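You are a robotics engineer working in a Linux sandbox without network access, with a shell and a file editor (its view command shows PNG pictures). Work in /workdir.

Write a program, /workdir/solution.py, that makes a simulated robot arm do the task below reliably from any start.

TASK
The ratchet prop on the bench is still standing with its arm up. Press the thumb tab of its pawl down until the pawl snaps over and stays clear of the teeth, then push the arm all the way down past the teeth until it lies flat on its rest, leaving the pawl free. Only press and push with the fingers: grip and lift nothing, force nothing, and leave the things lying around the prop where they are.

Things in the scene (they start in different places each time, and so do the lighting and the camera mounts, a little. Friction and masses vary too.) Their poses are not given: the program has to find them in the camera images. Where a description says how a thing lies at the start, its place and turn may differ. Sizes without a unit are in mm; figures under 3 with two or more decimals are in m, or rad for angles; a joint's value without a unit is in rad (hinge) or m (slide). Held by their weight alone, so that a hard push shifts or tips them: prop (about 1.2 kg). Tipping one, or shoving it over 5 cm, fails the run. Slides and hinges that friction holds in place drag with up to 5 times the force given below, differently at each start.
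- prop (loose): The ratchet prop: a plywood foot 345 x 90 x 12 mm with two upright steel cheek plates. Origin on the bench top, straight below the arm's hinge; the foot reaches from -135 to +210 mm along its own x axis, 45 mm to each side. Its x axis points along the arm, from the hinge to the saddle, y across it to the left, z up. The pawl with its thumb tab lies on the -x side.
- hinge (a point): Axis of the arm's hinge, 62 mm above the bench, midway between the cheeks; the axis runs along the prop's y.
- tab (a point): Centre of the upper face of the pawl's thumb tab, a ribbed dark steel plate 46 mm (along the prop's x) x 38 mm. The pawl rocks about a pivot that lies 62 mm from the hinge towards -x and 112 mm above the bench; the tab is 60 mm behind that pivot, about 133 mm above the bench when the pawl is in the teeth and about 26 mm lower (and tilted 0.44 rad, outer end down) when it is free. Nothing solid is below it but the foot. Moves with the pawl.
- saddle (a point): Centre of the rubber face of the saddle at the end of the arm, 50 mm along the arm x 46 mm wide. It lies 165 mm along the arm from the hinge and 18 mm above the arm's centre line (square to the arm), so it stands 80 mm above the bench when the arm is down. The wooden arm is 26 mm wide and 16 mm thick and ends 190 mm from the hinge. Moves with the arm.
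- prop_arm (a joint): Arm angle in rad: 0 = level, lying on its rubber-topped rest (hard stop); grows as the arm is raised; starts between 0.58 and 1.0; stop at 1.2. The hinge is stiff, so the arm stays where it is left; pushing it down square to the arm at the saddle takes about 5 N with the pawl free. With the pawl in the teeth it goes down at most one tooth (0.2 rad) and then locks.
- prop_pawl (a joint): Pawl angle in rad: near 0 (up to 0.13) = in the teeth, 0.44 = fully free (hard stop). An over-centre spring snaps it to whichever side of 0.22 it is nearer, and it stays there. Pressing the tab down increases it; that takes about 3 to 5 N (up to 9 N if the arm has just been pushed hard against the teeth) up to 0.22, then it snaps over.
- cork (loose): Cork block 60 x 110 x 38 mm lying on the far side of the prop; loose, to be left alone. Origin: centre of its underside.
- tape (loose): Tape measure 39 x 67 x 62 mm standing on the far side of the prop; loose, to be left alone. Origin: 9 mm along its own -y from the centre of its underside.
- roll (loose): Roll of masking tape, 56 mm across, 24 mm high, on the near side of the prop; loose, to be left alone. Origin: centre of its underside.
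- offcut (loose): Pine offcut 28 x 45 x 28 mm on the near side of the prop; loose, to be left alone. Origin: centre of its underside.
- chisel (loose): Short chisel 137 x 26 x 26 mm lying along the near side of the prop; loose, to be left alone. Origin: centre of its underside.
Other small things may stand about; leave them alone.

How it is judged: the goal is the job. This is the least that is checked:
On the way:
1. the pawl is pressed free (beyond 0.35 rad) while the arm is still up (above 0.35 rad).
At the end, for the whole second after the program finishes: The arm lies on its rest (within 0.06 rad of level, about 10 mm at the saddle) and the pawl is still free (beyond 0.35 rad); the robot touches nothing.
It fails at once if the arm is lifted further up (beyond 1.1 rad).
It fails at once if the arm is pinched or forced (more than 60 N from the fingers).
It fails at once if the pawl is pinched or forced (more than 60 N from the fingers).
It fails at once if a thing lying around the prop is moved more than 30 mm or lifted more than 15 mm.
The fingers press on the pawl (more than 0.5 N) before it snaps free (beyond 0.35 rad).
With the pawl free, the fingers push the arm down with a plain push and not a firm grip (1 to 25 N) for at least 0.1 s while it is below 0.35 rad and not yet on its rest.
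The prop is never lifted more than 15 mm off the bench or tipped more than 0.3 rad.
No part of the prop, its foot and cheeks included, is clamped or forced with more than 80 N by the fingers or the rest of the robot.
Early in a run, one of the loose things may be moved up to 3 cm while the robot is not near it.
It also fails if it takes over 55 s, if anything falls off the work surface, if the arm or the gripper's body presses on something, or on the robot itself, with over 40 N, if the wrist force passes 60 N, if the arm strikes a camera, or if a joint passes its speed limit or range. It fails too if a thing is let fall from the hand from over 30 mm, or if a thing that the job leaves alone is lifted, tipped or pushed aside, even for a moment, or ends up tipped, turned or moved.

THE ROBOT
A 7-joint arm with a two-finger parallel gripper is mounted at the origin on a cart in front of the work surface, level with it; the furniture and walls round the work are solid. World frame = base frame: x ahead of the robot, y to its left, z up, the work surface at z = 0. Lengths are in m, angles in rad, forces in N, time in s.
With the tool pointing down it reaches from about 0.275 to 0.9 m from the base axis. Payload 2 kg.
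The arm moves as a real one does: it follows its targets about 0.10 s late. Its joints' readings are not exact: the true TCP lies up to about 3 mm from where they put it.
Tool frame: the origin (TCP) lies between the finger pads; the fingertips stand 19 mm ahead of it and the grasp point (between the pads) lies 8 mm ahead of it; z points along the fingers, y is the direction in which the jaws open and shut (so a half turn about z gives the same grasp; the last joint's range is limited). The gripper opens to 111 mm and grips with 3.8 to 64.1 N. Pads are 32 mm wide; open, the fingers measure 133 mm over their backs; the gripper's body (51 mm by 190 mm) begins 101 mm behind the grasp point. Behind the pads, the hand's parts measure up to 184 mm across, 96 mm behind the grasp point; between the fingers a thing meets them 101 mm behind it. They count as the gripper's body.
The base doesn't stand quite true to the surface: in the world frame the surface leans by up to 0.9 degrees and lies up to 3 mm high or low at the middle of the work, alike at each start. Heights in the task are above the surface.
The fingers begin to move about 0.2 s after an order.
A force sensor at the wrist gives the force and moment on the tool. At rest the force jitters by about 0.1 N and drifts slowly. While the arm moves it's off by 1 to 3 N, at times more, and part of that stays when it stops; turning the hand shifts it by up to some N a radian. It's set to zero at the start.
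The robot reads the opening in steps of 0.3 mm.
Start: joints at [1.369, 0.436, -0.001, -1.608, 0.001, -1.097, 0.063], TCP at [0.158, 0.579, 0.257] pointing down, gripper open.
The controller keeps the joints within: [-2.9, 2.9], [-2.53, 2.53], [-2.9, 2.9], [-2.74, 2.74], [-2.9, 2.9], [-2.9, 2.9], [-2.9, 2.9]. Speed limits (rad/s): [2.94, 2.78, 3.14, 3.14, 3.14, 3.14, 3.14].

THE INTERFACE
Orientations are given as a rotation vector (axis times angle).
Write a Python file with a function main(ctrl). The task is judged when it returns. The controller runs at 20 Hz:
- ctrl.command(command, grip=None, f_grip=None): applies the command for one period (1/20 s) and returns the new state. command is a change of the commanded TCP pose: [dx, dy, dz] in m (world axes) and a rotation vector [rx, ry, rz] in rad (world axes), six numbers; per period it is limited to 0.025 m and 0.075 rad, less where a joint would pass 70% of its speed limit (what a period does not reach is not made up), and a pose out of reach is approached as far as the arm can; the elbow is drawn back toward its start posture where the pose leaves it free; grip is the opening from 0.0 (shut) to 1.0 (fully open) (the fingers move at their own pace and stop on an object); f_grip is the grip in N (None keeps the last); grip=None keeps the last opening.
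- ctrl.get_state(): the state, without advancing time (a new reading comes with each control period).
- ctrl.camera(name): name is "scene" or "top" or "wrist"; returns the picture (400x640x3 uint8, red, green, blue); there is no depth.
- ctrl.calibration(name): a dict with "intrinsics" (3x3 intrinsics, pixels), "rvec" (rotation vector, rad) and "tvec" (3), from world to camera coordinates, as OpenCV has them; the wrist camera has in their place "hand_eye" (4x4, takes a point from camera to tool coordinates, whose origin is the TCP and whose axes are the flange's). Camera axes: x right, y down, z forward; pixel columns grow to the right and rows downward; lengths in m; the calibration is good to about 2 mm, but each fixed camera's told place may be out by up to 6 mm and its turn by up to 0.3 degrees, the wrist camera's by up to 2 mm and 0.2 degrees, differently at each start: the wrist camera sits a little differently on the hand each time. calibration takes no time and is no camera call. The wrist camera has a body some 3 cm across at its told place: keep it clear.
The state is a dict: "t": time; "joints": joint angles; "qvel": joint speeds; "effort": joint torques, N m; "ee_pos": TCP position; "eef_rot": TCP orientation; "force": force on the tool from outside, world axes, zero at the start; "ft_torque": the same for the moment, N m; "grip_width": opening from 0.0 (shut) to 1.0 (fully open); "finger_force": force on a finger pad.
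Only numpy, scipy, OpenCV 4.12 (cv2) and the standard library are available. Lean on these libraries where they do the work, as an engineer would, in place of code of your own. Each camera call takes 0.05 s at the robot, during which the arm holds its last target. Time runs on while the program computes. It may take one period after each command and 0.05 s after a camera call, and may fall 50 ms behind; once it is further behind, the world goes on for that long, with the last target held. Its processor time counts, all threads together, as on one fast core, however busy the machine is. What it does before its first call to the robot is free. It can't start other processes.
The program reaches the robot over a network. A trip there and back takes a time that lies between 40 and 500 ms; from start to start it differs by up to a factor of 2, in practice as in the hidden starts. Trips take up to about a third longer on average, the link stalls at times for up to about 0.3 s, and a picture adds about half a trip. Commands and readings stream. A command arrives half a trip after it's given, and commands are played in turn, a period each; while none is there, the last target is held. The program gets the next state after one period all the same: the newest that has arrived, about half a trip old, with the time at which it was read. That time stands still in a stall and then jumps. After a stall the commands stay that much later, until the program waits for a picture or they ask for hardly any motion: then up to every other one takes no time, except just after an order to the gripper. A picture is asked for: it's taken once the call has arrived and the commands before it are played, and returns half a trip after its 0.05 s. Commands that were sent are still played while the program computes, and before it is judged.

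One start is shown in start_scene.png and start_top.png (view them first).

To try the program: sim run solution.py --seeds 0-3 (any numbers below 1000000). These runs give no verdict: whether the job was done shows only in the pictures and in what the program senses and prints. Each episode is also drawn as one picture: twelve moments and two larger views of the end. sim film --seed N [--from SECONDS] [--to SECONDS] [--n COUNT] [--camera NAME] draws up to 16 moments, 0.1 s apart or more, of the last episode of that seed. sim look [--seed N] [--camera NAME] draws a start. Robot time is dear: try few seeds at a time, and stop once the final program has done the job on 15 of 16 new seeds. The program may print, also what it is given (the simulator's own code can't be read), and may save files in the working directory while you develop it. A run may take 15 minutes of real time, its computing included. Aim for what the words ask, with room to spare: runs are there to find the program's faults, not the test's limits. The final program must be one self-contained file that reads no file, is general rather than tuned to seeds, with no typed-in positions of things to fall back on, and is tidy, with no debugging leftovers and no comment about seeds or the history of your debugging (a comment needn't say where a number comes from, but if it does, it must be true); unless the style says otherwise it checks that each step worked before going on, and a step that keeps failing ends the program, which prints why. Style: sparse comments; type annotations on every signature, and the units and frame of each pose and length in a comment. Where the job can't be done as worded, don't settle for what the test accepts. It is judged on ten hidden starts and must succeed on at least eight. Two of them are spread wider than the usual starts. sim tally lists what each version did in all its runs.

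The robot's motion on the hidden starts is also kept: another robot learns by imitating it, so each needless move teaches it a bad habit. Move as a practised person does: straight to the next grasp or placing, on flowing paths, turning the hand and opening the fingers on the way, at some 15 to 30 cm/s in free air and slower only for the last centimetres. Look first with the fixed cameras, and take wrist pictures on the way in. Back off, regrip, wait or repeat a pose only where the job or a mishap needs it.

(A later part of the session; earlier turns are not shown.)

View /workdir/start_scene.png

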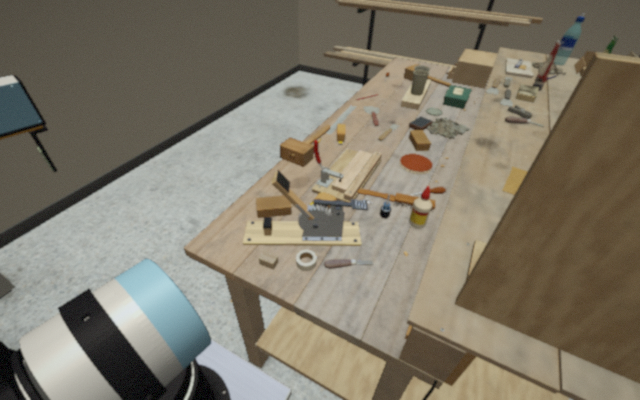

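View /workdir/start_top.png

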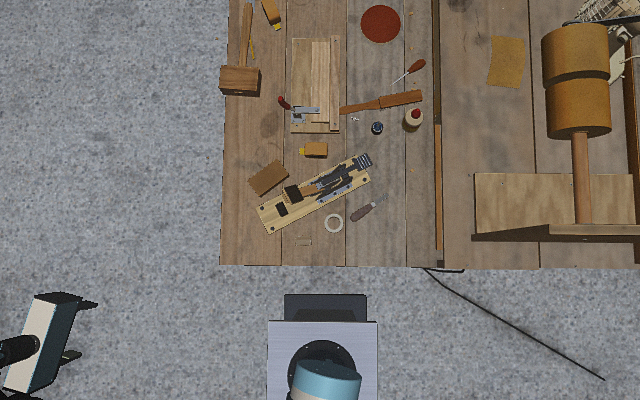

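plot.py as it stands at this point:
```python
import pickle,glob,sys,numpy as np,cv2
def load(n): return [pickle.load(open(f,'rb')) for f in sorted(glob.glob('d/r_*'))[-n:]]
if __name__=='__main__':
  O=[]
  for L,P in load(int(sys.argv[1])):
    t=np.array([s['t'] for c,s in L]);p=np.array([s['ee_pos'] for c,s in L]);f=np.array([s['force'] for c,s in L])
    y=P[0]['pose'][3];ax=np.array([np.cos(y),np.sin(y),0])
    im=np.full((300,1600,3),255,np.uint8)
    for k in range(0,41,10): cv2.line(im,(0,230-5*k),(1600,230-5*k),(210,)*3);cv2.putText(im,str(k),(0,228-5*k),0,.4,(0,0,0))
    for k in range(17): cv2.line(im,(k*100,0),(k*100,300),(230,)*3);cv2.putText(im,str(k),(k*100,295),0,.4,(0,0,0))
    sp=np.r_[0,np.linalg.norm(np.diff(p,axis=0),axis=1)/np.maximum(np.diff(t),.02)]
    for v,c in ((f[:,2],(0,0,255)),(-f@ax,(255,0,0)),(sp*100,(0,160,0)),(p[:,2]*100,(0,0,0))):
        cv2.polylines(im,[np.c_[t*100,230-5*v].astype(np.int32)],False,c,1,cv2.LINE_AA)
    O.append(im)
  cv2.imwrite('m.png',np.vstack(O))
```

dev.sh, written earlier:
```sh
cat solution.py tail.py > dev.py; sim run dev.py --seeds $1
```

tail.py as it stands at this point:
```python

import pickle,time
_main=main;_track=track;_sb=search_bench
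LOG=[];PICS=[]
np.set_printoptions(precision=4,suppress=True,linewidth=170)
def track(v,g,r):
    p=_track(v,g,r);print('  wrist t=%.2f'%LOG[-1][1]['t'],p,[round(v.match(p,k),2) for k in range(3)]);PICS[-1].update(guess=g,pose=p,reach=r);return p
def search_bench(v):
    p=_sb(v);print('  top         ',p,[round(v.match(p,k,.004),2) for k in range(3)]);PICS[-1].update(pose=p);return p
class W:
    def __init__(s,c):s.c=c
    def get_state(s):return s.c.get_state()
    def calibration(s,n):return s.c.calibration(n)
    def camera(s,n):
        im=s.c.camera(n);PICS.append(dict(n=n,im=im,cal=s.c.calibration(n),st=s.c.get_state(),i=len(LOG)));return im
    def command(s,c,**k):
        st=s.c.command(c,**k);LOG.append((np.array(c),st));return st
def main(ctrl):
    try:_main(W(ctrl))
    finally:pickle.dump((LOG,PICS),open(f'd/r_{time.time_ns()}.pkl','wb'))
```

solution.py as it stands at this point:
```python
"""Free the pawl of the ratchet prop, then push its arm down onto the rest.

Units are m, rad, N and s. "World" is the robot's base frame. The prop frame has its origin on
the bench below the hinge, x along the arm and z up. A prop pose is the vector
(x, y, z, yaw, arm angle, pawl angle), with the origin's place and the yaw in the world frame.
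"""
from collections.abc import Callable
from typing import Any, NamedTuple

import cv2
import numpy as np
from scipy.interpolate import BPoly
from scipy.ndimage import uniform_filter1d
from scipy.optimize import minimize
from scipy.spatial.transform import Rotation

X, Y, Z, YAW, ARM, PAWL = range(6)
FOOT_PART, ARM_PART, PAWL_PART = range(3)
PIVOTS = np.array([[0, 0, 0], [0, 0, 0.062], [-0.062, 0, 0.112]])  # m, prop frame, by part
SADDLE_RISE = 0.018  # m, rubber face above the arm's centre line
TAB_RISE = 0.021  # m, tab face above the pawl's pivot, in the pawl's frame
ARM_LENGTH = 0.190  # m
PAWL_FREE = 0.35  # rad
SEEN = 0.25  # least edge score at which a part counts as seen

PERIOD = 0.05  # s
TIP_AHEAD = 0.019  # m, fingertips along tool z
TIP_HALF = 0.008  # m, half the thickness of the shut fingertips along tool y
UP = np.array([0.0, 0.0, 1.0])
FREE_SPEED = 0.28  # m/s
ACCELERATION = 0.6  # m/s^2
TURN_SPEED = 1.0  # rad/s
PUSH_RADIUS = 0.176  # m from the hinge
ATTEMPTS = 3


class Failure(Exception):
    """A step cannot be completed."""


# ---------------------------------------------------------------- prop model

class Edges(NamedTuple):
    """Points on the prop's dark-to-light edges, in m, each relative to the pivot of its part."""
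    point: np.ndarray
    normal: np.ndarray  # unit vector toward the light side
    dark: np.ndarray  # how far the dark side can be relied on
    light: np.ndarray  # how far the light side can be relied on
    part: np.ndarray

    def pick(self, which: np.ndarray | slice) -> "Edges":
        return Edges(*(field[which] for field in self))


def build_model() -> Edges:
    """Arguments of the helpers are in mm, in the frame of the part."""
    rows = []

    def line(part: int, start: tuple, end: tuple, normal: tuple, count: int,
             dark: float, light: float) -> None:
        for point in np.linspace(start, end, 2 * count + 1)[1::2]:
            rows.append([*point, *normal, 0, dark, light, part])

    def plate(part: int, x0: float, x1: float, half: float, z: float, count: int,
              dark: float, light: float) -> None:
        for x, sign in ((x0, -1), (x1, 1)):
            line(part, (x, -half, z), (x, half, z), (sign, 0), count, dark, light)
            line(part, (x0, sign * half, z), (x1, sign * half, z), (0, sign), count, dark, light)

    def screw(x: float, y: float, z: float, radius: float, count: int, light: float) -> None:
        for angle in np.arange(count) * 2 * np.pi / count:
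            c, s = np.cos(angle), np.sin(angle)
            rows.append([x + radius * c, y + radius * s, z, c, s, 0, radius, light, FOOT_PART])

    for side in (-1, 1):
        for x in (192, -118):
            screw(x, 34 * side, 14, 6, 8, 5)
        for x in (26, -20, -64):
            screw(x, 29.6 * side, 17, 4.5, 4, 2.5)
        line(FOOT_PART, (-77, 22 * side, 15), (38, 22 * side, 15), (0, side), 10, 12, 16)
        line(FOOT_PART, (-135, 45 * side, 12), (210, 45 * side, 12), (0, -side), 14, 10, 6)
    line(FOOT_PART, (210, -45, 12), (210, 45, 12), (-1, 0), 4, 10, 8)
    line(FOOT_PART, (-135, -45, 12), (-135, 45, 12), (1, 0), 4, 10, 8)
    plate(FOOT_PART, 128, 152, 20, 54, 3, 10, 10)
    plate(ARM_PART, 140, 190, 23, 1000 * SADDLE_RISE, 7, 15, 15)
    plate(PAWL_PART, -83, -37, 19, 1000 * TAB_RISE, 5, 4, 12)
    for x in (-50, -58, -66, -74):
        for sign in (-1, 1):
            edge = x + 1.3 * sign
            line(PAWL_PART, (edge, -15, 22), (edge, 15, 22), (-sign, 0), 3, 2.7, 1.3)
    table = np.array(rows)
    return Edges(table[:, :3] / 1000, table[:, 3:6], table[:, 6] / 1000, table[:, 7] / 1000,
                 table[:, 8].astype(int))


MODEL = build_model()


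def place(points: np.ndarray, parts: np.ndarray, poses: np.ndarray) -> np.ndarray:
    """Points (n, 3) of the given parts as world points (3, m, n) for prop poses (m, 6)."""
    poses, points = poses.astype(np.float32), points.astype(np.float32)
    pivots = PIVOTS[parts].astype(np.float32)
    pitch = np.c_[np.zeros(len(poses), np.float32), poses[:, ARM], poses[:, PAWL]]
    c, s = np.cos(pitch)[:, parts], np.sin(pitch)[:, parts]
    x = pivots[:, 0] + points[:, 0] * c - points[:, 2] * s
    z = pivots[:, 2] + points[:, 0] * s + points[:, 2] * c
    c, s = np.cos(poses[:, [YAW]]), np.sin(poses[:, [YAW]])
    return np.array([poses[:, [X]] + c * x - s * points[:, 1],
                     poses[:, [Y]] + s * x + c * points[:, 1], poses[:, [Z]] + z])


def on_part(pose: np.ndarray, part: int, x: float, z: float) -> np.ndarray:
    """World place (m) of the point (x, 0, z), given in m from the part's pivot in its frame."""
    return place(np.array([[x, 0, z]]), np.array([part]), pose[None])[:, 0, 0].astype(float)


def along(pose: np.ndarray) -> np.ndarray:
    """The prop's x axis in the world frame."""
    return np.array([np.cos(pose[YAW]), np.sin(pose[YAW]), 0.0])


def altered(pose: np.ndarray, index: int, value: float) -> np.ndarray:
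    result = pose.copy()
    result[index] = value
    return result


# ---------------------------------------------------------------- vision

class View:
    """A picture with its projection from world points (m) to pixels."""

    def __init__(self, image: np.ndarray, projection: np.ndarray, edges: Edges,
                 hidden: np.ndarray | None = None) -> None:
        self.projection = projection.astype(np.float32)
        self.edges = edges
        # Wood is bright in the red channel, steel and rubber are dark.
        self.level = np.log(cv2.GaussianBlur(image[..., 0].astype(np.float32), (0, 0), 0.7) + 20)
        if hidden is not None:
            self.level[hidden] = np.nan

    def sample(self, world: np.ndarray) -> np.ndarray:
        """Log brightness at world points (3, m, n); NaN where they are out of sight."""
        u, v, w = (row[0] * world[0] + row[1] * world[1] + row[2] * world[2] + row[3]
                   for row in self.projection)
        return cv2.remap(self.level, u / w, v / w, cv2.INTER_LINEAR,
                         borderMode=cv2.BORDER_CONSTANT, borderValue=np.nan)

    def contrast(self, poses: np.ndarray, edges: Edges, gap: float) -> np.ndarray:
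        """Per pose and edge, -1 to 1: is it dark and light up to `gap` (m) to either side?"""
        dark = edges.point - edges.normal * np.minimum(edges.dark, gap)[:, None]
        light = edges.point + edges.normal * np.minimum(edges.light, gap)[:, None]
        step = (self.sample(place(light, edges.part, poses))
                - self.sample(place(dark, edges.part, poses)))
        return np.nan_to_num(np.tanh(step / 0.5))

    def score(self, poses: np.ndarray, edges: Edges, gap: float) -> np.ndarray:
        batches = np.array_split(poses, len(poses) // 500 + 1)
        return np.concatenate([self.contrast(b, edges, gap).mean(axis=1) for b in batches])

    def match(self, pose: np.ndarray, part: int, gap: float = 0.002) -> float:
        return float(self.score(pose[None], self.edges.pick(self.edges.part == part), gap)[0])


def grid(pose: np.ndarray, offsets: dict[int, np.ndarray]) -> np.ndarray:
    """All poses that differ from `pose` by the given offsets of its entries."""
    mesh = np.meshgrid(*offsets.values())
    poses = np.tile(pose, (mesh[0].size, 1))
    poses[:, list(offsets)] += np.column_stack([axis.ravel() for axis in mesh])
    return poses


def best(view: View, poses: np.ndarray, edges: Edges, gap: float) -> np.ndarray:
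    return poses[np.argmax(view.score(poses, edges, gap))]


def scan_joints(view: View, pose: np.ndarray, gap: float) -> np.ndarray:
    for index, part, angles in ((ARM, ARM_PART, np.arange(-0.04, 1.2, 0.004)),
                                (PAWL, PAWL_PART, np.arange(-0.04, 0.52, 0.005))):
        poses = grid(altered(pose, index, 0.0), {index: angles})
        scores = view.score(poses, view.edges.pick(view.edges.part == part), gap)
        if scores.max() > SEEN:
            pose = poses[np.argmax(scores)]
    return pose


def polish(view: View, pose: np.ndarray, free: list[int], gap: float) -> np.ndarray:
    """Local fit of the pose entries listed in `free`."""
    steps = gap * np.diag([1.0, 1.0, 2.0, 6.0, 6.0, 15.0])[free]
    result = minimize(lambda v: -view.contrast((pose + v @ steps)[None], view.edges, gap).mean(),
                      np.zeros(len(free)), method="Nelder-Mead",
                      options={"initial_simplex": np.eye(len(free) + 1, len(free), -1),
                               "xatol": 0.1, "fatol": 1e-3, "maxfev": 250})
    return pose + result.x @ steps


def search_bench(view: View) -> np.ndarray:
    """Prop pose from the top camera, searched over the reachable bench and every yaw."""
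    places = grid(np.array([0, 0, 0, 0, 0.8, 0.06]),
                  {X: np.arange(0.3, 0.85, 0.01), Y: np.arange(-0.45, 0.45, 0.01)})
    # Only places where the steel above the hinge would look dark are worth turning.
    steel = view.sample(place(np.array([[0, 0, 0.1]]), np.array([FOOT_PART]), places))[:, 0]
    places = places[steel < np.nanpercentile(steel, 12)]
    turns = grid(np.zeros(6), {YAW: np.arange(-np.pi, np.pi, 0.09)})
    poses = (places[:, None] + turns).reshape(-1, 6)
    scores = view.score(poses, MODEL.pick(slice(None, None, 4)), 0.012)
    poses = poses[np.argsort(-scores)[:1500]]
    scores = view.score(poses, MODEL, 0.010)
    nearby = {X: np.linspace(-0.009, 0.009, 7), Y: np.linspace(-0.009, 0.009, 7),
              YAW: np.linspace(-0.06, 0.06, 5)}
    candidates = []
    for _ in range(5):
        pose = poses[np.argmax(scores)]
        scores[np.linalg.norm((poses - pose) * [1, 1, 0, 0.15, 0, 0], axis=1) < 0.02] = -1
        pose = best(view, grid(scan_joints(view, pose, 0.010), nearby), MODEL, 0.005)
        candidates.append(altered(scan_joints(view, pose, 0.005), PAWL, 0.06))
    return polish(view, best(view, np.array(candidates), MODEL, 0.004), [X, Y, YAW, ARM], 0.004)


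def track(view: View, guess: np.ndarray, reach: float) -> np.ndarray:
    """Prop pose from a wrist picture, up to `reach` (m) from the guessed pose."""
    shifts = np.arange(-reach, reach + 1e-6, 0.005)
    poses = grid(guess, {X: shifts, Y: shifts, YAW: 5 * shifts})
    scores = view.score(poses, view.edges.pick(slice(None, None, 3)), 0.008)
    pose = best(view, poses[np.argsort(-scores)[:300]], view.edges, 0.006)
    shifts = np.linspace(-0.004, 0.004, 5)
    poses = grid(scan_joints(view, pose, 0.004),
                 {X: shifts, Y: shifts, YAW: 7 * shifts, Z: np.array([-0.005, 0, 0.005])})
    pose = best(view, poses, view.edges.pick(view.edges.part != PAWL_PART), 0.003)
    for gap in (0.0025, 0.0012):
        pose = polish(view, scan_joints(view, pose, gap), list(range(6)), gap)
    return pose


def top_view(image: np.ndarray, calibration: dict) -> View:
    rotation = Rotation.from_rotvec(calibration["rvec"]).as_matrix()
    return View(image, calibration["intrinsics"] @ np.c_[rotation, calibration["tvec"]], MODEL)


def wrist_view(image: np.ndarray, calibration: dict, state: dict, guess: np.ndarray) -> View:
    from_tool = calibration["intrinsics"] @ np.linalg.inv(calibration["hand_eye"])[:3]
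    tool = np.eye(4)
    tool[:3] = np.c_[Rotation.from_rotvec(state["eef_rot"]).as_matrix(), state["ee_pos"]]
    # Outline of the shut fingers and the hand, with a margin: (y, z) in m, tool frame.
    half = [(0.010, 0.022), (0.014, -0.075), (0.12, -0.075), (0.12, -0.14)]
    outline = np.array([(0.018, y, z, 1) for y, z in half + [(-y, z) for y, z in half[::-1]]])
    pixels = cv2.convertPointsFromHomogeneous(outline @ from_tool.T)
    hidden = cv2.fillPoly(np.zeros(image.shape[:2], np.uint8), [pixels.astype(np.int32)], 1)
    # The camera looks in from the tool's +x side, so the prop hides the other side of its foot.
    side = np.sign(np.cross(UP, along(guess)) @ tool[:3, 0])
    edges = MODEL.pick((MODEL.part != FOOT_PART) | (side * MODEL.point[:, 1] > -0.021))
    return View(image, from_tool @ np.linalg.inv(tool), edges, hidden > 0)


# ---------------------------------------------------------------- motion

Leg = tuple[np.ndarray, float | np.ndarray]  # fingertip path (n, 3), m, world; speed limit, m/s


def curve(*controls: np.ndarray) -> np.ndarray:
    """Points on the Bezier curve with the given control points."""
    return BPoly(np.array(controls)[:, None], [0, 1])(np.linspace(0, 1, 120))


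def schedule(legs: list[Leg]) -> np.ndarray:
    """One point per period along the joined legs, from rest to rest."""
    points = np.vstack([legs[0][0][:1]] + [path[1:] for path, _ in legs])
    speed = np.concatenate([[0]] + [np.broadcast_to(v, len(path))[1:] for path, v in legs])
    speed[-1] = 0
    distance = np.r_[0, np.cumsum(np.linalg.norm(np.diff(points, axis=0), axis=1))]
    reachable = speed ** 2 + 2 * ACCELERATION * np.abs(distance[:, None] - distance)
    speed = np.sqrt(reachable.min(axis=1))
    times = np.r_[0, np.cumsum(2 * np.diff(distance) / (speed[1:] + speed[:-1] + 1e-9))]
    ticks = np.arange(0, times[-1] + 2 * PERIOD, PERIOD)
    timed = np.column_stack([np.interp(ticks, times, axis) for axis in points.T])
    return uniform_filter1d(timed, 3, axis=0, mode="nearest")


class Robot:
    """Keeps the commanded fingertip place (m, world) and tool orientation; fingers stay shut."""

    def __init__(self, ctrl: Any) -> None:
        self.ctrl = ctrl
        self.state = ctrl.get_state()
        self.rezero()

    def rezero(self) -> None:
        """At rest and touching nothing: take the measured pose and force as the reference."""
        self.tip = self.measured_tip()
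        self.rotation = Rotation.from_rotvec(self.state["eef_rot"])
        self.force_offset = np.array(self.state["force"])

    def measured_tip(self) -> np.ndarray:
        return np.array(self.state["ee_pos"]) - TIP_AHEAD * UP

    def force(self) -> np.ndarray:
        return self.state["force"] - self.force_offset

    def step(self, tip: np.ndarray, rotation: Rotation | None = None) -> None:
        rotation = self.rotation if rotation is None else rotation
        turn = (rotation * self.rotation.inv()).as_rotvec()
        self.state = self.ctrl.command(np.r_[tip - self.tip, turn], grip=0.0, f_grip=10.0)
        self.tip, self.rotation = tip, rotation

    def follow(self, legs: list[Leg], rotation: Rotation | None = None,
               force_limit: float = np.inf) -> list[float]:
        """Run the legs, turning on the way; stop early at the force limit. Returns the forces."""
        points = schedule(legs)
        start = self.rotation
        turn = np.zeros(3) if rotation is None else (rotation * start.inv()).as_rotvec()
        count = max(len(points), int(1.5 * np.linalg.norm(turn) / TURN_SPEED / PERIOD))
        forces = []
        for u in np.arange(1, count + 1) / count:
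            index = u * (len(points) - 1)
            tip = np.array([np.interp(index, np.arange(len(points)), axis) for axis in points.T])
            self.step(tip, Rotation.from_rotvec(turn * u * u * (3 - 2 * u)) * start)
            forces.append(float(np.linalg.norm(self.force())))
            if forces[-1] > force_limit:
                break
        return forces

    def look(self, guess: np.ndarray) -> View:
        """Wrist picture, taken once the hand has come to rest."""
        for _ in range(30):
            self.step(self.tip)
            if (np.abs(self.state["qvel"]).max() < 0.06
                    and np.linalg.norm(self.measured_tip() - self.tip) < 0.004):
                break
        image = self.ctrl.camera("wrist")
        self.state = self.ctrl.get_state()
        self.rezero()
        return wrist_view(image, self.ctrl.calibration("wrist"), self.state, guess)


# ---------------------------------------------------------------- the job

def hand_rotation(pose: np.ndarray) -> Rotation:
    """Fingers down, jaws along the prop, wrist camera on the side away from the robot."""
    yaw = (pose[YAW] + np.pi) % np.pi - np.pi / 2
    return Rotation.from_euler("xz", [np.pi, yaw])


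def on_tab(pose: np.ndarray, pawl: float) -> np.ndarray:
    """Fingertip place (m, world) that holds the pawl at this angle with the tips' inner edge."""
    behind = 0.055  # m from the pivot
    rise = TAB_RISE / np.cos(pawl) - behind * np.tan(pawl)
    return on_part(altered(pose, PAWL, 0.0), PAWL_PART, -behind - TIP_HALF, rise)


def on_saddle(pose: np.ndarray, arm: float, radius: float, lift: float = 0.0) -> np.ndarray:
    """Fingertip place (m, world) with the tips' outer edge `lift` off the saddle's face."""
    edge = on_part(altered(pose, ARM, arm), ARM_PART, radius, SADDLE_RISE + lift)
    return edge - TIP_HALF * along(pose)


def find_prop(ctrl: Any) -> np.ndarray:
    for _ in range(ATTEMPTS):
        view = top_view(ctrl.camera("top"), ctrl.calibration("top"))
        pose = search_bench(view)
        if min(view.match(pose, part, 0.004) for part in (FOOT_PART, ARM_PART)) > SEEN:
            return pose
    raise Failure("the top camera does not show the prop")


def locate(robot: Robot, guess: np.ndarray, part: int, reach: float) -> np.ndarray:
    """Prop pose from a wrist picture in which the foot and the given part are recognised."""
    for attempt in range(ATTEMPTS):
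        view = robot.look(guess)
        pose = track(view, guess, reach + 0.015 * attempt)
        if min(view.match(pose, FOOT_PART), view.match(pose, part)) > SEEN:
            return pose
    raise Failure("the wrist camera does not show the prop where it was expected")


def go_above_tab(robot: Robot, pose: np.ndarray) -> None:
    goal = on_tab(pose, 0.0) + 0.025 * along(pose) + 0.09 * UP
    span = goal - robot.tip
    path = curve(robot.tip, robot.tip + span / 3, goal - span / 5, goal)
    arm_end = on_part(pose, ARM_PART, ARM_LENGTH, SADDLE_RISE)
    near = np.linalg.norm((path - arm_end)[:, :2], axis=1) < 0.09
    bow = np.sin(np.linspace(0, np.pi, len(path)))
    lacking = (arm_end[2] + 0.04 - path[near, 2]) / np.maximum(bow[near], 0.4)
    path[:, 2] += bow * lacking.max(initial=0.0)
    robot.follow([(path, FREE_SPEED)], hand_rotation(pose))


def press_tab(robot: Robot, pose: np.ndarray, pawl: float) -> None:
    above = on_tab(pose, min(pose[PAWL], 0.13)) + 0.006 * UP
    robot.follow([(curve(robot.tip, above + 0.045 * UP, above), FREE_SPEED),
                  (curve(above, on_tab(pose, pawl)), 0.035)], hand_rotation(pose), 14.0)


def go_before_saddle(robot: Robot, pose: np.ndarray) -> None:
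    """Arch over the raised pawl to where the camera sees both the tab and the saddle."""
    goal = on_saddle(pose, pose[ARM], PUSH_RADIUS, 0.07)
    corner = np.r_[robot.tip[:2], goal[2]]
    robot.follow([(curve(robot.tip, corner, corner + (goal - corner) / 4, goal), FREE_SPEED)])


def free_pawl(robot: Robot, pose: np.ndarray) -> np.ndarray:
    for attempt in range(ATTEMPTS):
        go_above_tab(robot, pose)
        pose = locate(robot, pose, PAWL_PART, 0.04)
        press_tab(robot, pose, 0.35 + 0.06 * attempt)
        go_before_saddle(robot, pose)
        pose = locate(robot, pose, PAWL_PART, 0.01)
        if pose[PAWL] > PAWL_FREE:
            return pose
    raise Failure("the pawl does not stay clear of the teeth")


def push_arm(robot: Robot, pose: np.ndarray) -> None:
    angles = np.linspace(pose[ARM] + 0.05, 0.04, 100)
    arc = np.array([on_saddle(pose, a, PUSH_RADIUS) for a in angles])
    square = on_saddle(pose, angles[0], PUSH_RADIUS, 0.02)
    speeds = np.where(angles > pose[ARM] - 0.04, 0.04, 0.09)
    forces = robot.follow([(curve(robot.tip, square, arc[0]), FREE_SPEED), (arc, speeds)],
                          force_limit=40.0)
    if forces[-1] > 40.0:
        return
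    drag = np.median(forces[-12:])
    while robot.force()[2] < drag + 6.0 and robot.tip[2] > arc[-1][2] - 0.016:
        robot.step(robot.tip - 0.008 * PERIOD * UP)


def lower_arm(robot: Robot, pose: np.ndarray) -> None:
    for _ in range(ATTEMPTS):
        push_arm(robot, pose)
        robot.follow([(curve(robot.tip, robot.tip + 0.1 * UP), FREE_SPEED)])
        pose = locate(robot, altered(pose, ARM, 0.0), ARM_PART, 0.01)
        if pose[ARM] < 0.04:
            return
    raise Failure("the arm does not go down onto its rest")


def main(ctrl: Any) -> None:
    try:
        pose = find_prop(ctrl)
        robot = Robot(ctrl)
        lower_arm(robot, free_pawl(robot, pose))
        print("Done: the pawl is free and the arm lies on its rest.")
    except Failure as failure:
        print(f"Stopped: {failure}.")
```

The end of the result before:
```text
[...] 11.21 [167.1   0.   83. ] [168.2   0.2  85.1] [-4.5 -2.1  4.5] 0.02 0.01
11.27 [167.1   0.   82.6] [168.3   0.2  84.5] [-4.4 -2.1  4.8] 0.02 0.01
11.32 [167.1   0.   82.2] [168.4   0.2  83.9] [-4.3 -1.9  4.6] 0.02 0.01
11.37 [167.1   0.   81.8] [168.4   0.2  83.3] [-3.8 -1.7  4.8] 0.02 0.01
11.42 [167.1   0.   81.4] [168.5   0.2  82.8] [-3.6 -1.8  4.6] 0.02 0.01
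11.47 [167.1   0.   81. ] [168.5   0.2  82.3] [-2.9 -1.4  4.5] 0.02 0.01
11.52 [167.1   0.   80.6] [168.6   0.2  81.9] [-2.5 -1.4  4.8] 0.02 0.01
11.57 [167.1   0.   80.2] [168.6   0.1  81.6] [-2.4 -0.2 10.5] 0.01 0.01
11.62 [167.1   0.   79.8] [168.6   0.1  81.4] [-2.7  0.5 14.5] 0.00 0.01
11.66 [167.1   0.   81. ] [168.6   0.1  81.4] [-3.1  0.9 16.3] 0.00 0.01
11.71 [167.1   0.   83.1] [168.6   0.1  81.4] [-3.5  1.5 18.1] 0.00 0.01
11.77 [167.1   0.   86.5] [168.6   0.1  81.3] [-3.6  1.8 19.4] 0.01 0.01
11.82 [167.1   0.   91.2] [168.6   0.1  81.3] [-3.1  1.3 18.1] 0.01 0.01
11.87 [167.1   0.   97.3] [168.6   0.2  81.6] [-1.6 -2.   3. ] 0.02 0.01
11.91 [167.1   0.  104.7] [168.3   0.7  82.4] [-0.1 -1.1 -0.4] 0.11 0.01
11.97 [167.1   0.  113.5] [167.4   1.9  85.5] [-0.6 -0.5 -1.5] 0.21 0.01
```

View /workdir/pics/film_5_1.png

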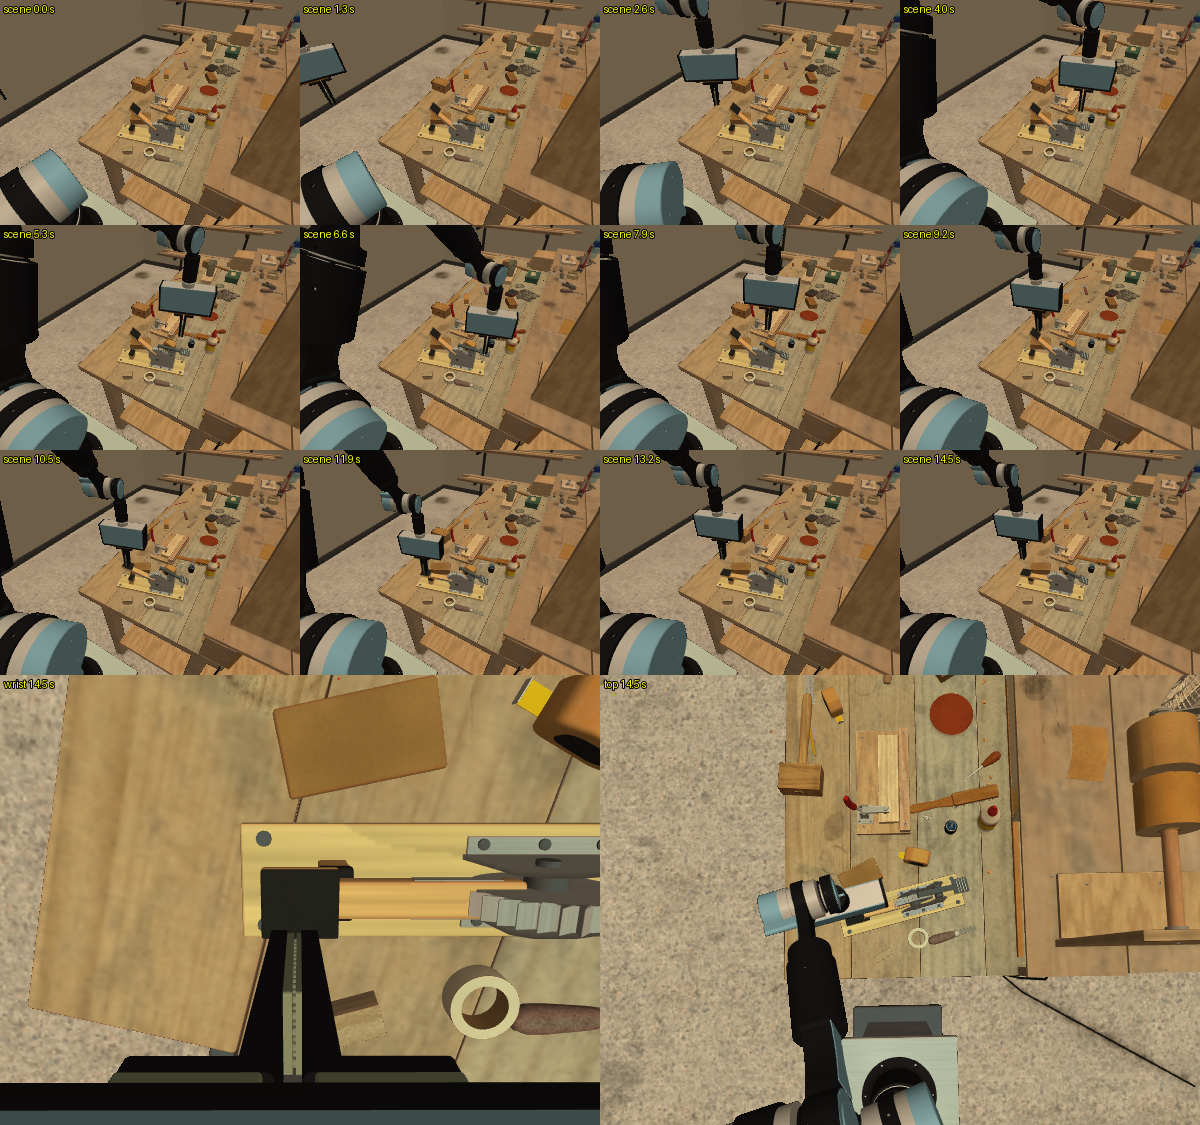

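```bash
cd /workdir; python3 - <<'E'
s=open('solution.py').read()
def rep(a,b):
    global s
    assert s.count(a)==1,a
    s=s.replace(a,b)
rep("from collections.abc import Callable\n","")
rep("PUSH_RADIUS = 0.176  # m from the hinge\n","")
rep("PIVOTS = ","JOINT_OF = {ARM_PART: ARM, PAWL_PART: PAWL}\nPIVOTS = ")
rep("ATTEMPTS = 3","LANDING_SPEED = 0.009  # m/s\nJAM_FORCE = 42.0  # N\nATTEMPTS = 3")
i=s.index("def scan_joints");j=s.index("def polish")
s=s[:i]+'''def scan_joints(view: View, pose: np.ndarray, gap: float) -> np.ndarray:
    for part, angles in ((ARM_PART, np.arange(-0.04, 1.2, 0.004)),
                         (PAWL_PART, np.arange(-0.04, 0.52, 0.005))):
        if part in view.edges.part:
            poses = grid(altered(pose, JOINT_OF[part], 0.0), {JOINT_OF[part]: angles})
            pose = best(view, poses, view.edges.pick(view.edges.part == part), gap)
    return pose


'''+s[j:]
rep('''    for gap in (0.0025, 0.0012):
        pose = polish(view, scan_joints(view, pose, gap), list(range(6)), gap)
''','''    free = [X, Y, Z, YAW] + [joint for part, joint in JOINT_OF.items() if part in view.edges.part]
    for gap in (0.0025, 0.0012):
        pose = polish(view, scan_joints(view, pose, gap), free, gap)
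''')
rep("def wrist_view(image: np.ndarray, calibration: dict, state: dict, guess: np.ndarray) -> View:\n",
'''def wrist_view(image: np.ndarray, calibration: dict, state: dict, guess: np.ndarray,
               parts: list[int]) -> View:
    """View for fitting the foot and the given moving parts near the guessed prop pose."""
''')
rep('''    edges = MODEL.pick((MODEL.part != FOOT_PART) | (side * MODEL.point[:, 1] > -0.021))
''','''    foot = (MODEL.part == FOOT_PART) & (side * MODEL.point[:, 1] > -0.021)
    edges = MODEL.pick(foot | np.isin(MODEL.part, parts))
''')
s=s[:s.index("def schedule")]+'''def schedule(legs: list[Leg], end_speed: float) -> np.ndarray:
    """One point (m, world) per period along the joined legs, starting from rest."""
    points = np.vstack([legs[0][0][:1]] + [path[1:] for path, _ in legs])
    speed = np.concatenate([[0]] + [np.broadcast_to(v, len(path))[1:] for path, v in legs])
    speed[-1] = end_speed
    distance = np.r_[0, np.cumsum(np.linalg.norm(np.diff(points, axis=0), axis=1))]
    reachable = speed ** 2 + 2 * ACCELERATION * np.abs(distance[:, None] - distance)
    speed = np.sqrt(reachable.min(axis=1))
    times = np.r_[0, np.cumsum(2 * np.diff(distance) / (speed[1:] + speed[:-1] + 1e-9))]
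    ticks = np.arange(0, times[-1] + (0 if end_speed else 2 * PERIOD), PERIOD)
    timed = np.column_stack([np.interp(ticks, times, axis) for axis in points.T])
    return uniform_filter1d(timed, 3, axis=0, mode="nearest")


class Robot:
    """Keeps the commanded fingertip place (m, world) and tool orientation; fingers stay shut."""

    def __init__(self, ctrl: Any) -> None:
        self.ctrl = ctrl
        self.state = ctrl.get_state()
        self.tip = self.measured_tip()
        self.rotation = Rotation.from_rotvec(self.state["eef_rot"])
        self.force_offset = np.array(self.state["force"])

    def measured_tip(self) -> np.ndarray:
        return np.array(self.state["ee_pos"]) - TIP_AHEAD * UP

    def force(self) -> np.ndarray:
        return self.state["force"] - self.force_offset

    def step(self, tip: np.ndarray, rotation: Rotation | None = None) -> None:
        rotation = self.rotation if rotation is None else rotation
        turn = (rotation * self.rotation.inv()).as_rotvec()
        self.state = self.ctrl.command(np.r_[tip - self.tip, turn], grip=0.0, f_grip=10.0)
        self.tip, self.rotation = tip, rotation

    def follow(self, legs: list[Leg], rotation: Rotation | None = None,
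               force_limit: float = np.inf, end_speed: float = 0.0) -> np.ndarray:
        """Run the legs, turning on the way, up to the force limit. Returns the forces (N, world)."""
        points = schedule(legs, end_speed)
        start = self.rotation
        turn = np.zeros(3) if rotation is None else (rotation * start.inv()).as_rotvec()
        count = max(len(points), int(1.5 * np.linalg.norm(turn) / TURN_SPEED / PERIOD))
        forces = []
        for u in np.linspace(0, 1, count):
            tip = np.array([np.interp(u, np.linspace(0, 1, len(axis)), axis) for axis in points.T])
            self.step(tip, Rotation.from_rotvec(turn * u * u * (3 - 2 * u)) * start)
            forces.append(self.force())
            if np.linalg.norm(forces[-1]) > force_limit:
                break
        return np.array(forces)

    def look(self, guess: np.ndarray, parts: list[int]) -> View:
        """Wrist picture, taken in free air as soon as the hand has arrived."""
        for _ in range(25):
            if np.linalg.norm(self.measured_tip() - self.tip) < 0.003:
                break
            self.step(self.tip)
        image = self.ctrl.camera("wrist")
        self.state = self.ctrl.get_state()
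        self.force_offset = np.array(self.state["force"])
        # The controller drops whatever part of a command it cannot reach.
        if np.linalg.norm(self.measured_tip() - self.tip) > 0.003:
            self.tip = self.measured_tip()
        return wrist_view(image, self.ctrl.calibration("wrist"), self.state, guess, parts)


# ---------------------------------------------------------------- the job

def hand_rotation(pose: np.ndarray) -> Rotation:
    """Tool in the world: fingers down, jaws along the prop, camera away from the robot."""
    return Rotation.from_euler("xz", [np.pi, pose[YAW] % np.pi - np.pi / 2])


def on_tab(pose: np.ndarray, pawl: float) -> np.ndarray:
    """Fingertip place (m, world) with the tips' inner edge on the tab at this pawl angle."""
    edge = on_part(altered(pose, PAWL, pawl), PAWL_PART, -0.053, TAB_RISE + RIB_HEIGHT)
    return edge - TIP_HALF * along(pose)


def on_saddle(pose: np.ndarray, arm: float, lift: float = 0.0) -> np.ndarray:
    """Fingertip place (m, world) with the tips' outer edge `lift` (m) off the saddle's face."""
    # Creeping toward the hinge while the arm is steep turns the push downward by friction,
    # so that it does not shove the prop along the bench.
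    radius = np.interp(arm, [0.0, 0.25, 1.0], [0.174, 0.173, 0.182])  # m from the hinge
    edge = on_part(altered(pose, ARM, arm), ARM_PART, radius, SADDLE_RISE + lift)
    return edge - TIP_HALF * along(pose)


def find_prop(ctrl: Any) -> np.ndarray:
    for _ in range(ATTEMPTS):
        view = top_view(ctrl.camera("top"), ctrl.calibration("top"))
        pose = search_bench(view)
        if min(view.match(pose, part, 0.004) for part in (FOOT_PART, ARM_PART)) > SEEN:
            return pose
    raise Failure("the top camera does not show the prop")


def locate(robot: Robot, guess: np.ndarray, reach: float, fit: list[int],
           need: list[int]) -> np.ndarray:
    """Prop pose from a wrist picture: the parts in `fit` are fitted, those in `need` must show."""
    for attempt in range(ATTEMPTS):
        view = robot.look(guess, fit)
        pose = track(view, guess, reach + 0.015 * attempt)
        if min(view.match(pose, part) for part in need) > SEEN:
            return pose
    raise Failure("the wrist camera does not show the prop where it was expected")


def go_above_tab(robot: Robot, pose: np.ndarray) -> None:
    """Straight there, bowed upward as far as is needed to clear the raised arm."""
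    goal = on_tab(pose, 0.0) + 0.025 * along(pose) + 0.09 * UP
    path = curve(robot.tip, goal)
    arm_end = on_part(pose, ARM_PART, ARM_LENGTH, SADDLE_RISE)
    near = np.linalg.norm((path - arm_end)[:, :2], axis=1) < 0.10
    bow = np.sin(np.linspace(0, np.pi, len(path)))
    lacking = (arm_end[2] + 0.04 - path[near, 2]) / np.maximum(bow[near], 0.4)
    path[:, 2] += bow * lacking.max(initial=0.0)
    robot.follow([(path, FREE_SPEED)], hand_rotation(pose))


def press_tab(robot: Robot, pose: np.ndarray, pawl: float) -> None:
    """Press to the given pawl angle; the spring takes the pawl on to its stop."""
    stroke = np.array([on_tab(pose, angle) for angle in np.linspace(-0.06, pawl, 40)])
    approach = curve(robot.tip, stroke[0] + 0.045 * UP, stroke[0])
    robot.follow([(approach, FREE_SPEED), (stroke, 0.04)], hand_rotation(pose), force_limit=16.0)


def go_before_saddle(robot: Robot, pose: np.ndarray) -> None:
    """Arch over the raised pawl to where the camera sees both the tab and the saddle."""
    goal = on_saddle(pose, pose[ARM], 0.07)
    goal -= along(pose) * max(0.0, (goal - pose[:3]) @ along(pose) - 0.07)
    corner = np.r_[robot.tip[:2], goal[2]]
    robot.follow([(curve(robot.tip, corner, corner + (goal - corner) / 4, goal), FREE_SPEED)])


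def free_pawl(robot: Robot, pose: np.ndarray) -> np.ndarray:
    for attempt in range(ATTEMPTS):
        go_above_tab(robot, pose)
        pose = locate(robot, pose, 0.045, [PAWL_PART], [FOOT_PART])
        press_tab(robot, pose, 0.34 + 0.05 * attempt)
        go_before_saddle(robot, pose)
        pose = locate(robot, pose, 0.01, [ARM_PART, PAWL_PART], [FOOT_PART, ARM_PART, PAWL_PART])
        if pose[PAWL] > PAWL_FREE:
            return pose
    raise Failure("the pawl does not stay clear of the teeth")


def push_arm(robot: Robot, pose: np.ndarray) -> bool:
    """Follow the saddle's arc down, then feel for the rest. False if the arm jams on the way."""
    angles = np.linspace(pose[ARM] + 0.05, 0.035, 200)
    arc = np.array([on_saddle(pose, angle) for angle in angles])
    speeds = np.minimum(np.interp(angles, [0.035, 0.2], [2 * LANDING_SPEED, 0.1]),
                        np.interp(pose[ARM] - angles, [0.0, 0.15], [0.04, 0.1]))
    approach = curve(robot.tip, on_saddle(pose, angles[0], 0.025), arc[0])
    forces = robot.follow([(approach, FREE_SPEED), (arc, speeds)], force_limit=JAM_FORCE,
                          end_speed=speeds[-1])
    if np.linalg.norm(forces[-1]) > JAM_FORCE:
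        return False
    drag = max(np.median(forces[-10:, 2]), 0.0)
    # Bounding the target's lead over the measured height bounds the force if readings come late.
    lead = 0.0025 + drag / 7000  # m
    lowest = on_saddle(pose, 0.0)[2] - 0.006 - lead  # m, world z
    for _ in range(80):
        if robot.force()[2] > drag + 4.0 or robot.tip[2] < lowest:
            break
        room = robot.tip[2] - (robot.measured_tip()[2] - lead)
        robot.step(robot.tip - np.clip(room, 0.0, LANDING_SPEED * PERIOD) * UP)
    return True


def lower_arm(robot: Robot, pose: np.ndarray) -> None:
    for _ in range(ATTEMPTS):
        went_down = push_arm(robot, pose)
        robot.follow([(curve(robot.tip, robot.tip + 0.1 * UP), FREE_SPEED)])
        if not went_down:
            raise Failure("the arm jams on its way down")
        pose = locate(robot, altered(pose, ARM, 0.0), 0.015, [ARM_PART], [FOOT_PART, ARM_PART])
        if pose[ARM] < ARM_DOWN:
            return
    raise Failure("the arm does not go down onto its rest")


def main(ctrl: Any) -> None:
    try:
        pose = find_prop(ctrl)
        robot = Robot(ctrl)
        pose = free_pawl(robot, pose)
        lower_arm(robot, pose)
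        print("Done: the pawl is free and the arm lies on its rest.")
    except Failure as failure:
        print(f"Stopped: {failure}.")
'''
rep("ARM_LENGTH =","RIB_HEIGHT = 0.001  # m\nARM_LENGTH =")
rep("PAWL_FREE = 0.35  # rad\n","PAWL_FREE = 0.35  # rad\nARM_DOWN = 0.035  # rad\n")
open('solution.py','w').write(s)
E
sed -i 's/for k in range(3)\]);PICS\[-1\].update(guess/for k in range(3) if k in v.edges.part]);PICS[-1].update(guess/' tail.py
cat > t2.py <<'E'
from plot import *
import solution as S,time
np.set_printoptions(precision=4,suppress=True,linewidth=170)
rng=np.random.default_rng(0)
for L,P in load(int(sys.argv[1])):
    for p,fit,r,yw in zip(P[1:],([2],[1,2],[1]),(.045,.01,.015),(.2,.04,.05)):
        E=[];t=time.process_time()
        for k in range(15):
            g=p['pose'].copy();g[:2]+=rng.uniform(-r,r,2);g[3]+=rng.uniform(-yw,yw)
            if r>.04: g[2]=0;g[5]=.06
            if r==.01: g[5]=.08;g[4]+=rng.uniform(-.04,.04)
            v=S.wrist_view(p['im'],p['cal'],p['st'],g,fit);E.append(S.track(v,g,r)-p['pose'])
        print(fit,np.abs(E).max(0),round((time.process_time()-t)/15,3))
E
python3 t2.py 3; sh dev.sh 3-6; python3 plot.py 4
```

View /workdir/m.png

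```text
[2] [0.0001 0.0001 0.0008 0.0011 0.     0.0158] 0.06
[1, 2] [0.0002 0.0002 0.0008 0.0008 0.0038 0.0071] 0.043
[1] [0.0002 0.0003 0.0005 0.001  0.0182 0.    ] 0.038
[2] [0.0002 0.0004 0.0005 0.0011 0.     0.0701] 0.064
[1, 2] [0.0001 0.0002 0.0005 0.0006 0.0042 0.0028] 0.051
[1] [0.0001 0.0002 0.0003 0.0004 0.0218 0.    ] 0.034
[2] [0.0002 0.0004 0.0016 0.0033 0.     0.0453] 0.064
[1, 2] [0.0009 0.0012 0.0028 0.0029 0.0092 0.0441] 0.049
[1] [0.0001 0.0001 0.0007 0.0004 0.0079 0.    ] 0.041
seed 3: ran (13.18 s, 0.17 s of it while the program computed)
  peaks (forces smoothed over 0.04 s; joint_speed as a share of its limit): {'wrist_N': 18.68, 'joint_speed': 0.21}
  printed:
      top          [0.5264 0.0609 0.     1.5798 0.6371 0.06  ] [0.47, 0.89, 0.62]
      wrist t=3.44 [ 0.5245  0.0698 -0.007   1.5774  0.6371  0.0597] [0.55, 0.7]
      wrist t=6.70 [ 0.5226  0.0674 -0.002   1.574   0.6333  0.4532] [0.68, 0.95, 0.71]
      wrist t=11.63 [ 0.5212  0.0655 -0.0025  1.5734 -0.0124  0.4532] [0.53, 0.7]
    Done: the pawl is free and the arm lies on its rest.
seed 4: ran (13.26 s, 0.22 s of it while the program computed)
  peaks (forces smoothed over 0.04 s; joint_speed as a share of its limit): {'wrist_N': 24.08, 'joint_speed': 0.22}
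  printed:
      top          [ 0.522  -0.0674  0.      1.9055  0.7661  0.06  ] [0.56, 0.99, 0.61]
      wrist t=3.92 [ 0.5282 -0.0683 -0.0035  1.9083  0.7661 -0.0277] [0.64, 0.77]
      wrist t=7.31 [ 0.5252 -0.0703 -0.0038  1.9051  0.7465  0.4616] [0.71, 0.94, 0.7]
      wrist t=11.74 [ 0.5241 -0.0722 -0.0047  1.9038  0.0105  0.4616] [0.51, 0.7]
    Done: the pawl is free and the arm lies on its rest.
seed 5: ran (12.93 s, 0.12 s of it while the program computed)
  peaks (forces smoothed over 0.04 s; joint_speed as a share of its limit): {'wrist_N': 19.98, 'joint_speed': 0.2}
  printed:
      top          [0.5442 0.0663 0.     1.7604 0.7948 0.06  ] [0.54, 0.94, 0.65]
      wrist t=3.52 [ 0.5457  0.0692 -0.0029  1.7616  0.7948 -0.0073] [0.63, 0.82]
      wrist t=6.81 [ 0.5428  0.0668 -0.0035  1.7587  0.7716  0.4534] [0.75, 0.94, 0.74]
      wrist t=11.47 [ 0.5415  0.066  -0.0017  1.7569 -0.0045  0.4534] [0.55, 0.72]
    Done: the pawl is free and the arm lies on its rest.
seed 6: ran (14.57 s, 0.11 s of it while the program computed)
  peaks (forces smoothed over 0.04 s; joint_speed as a share of its limit): {'wrist_N': 18.2, 'joint_speed': 0.23}
  printed:
      top          [ 0.5155 -0.0029  0.      1.3532  0.9944  0.06  ] [0.53, 0.93, 0.55]
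      wrist t=3.72 [ 0.5143  0.0013 -0.0008  1.3413  0.9944  0.044 ] [0.59, 0.73]
      wrist t=7.05 [ 0.5132  0.0001 -0.0002  1.3407  0.9954  0.47  ] [0.65, 0.99, 0.74]
      wrist t=13.05 [ 0.5114 -0.0013 -0.0017  1.341   0.0018  0.47  ] [0.52, 0.73]
    Done: the pawl is free and the arm lies on its rest.
seed 3 drawn, picture: /workdir/pics/film_9_3.png
seed 4 drawn, picture: /workdir/pics/film_9_4.png
seed 5 drawn, picture: /workdir/pics/film_9_5.png
seed 6 drawn, picture: /workdir/pics/film_9_6.png
4 run
```

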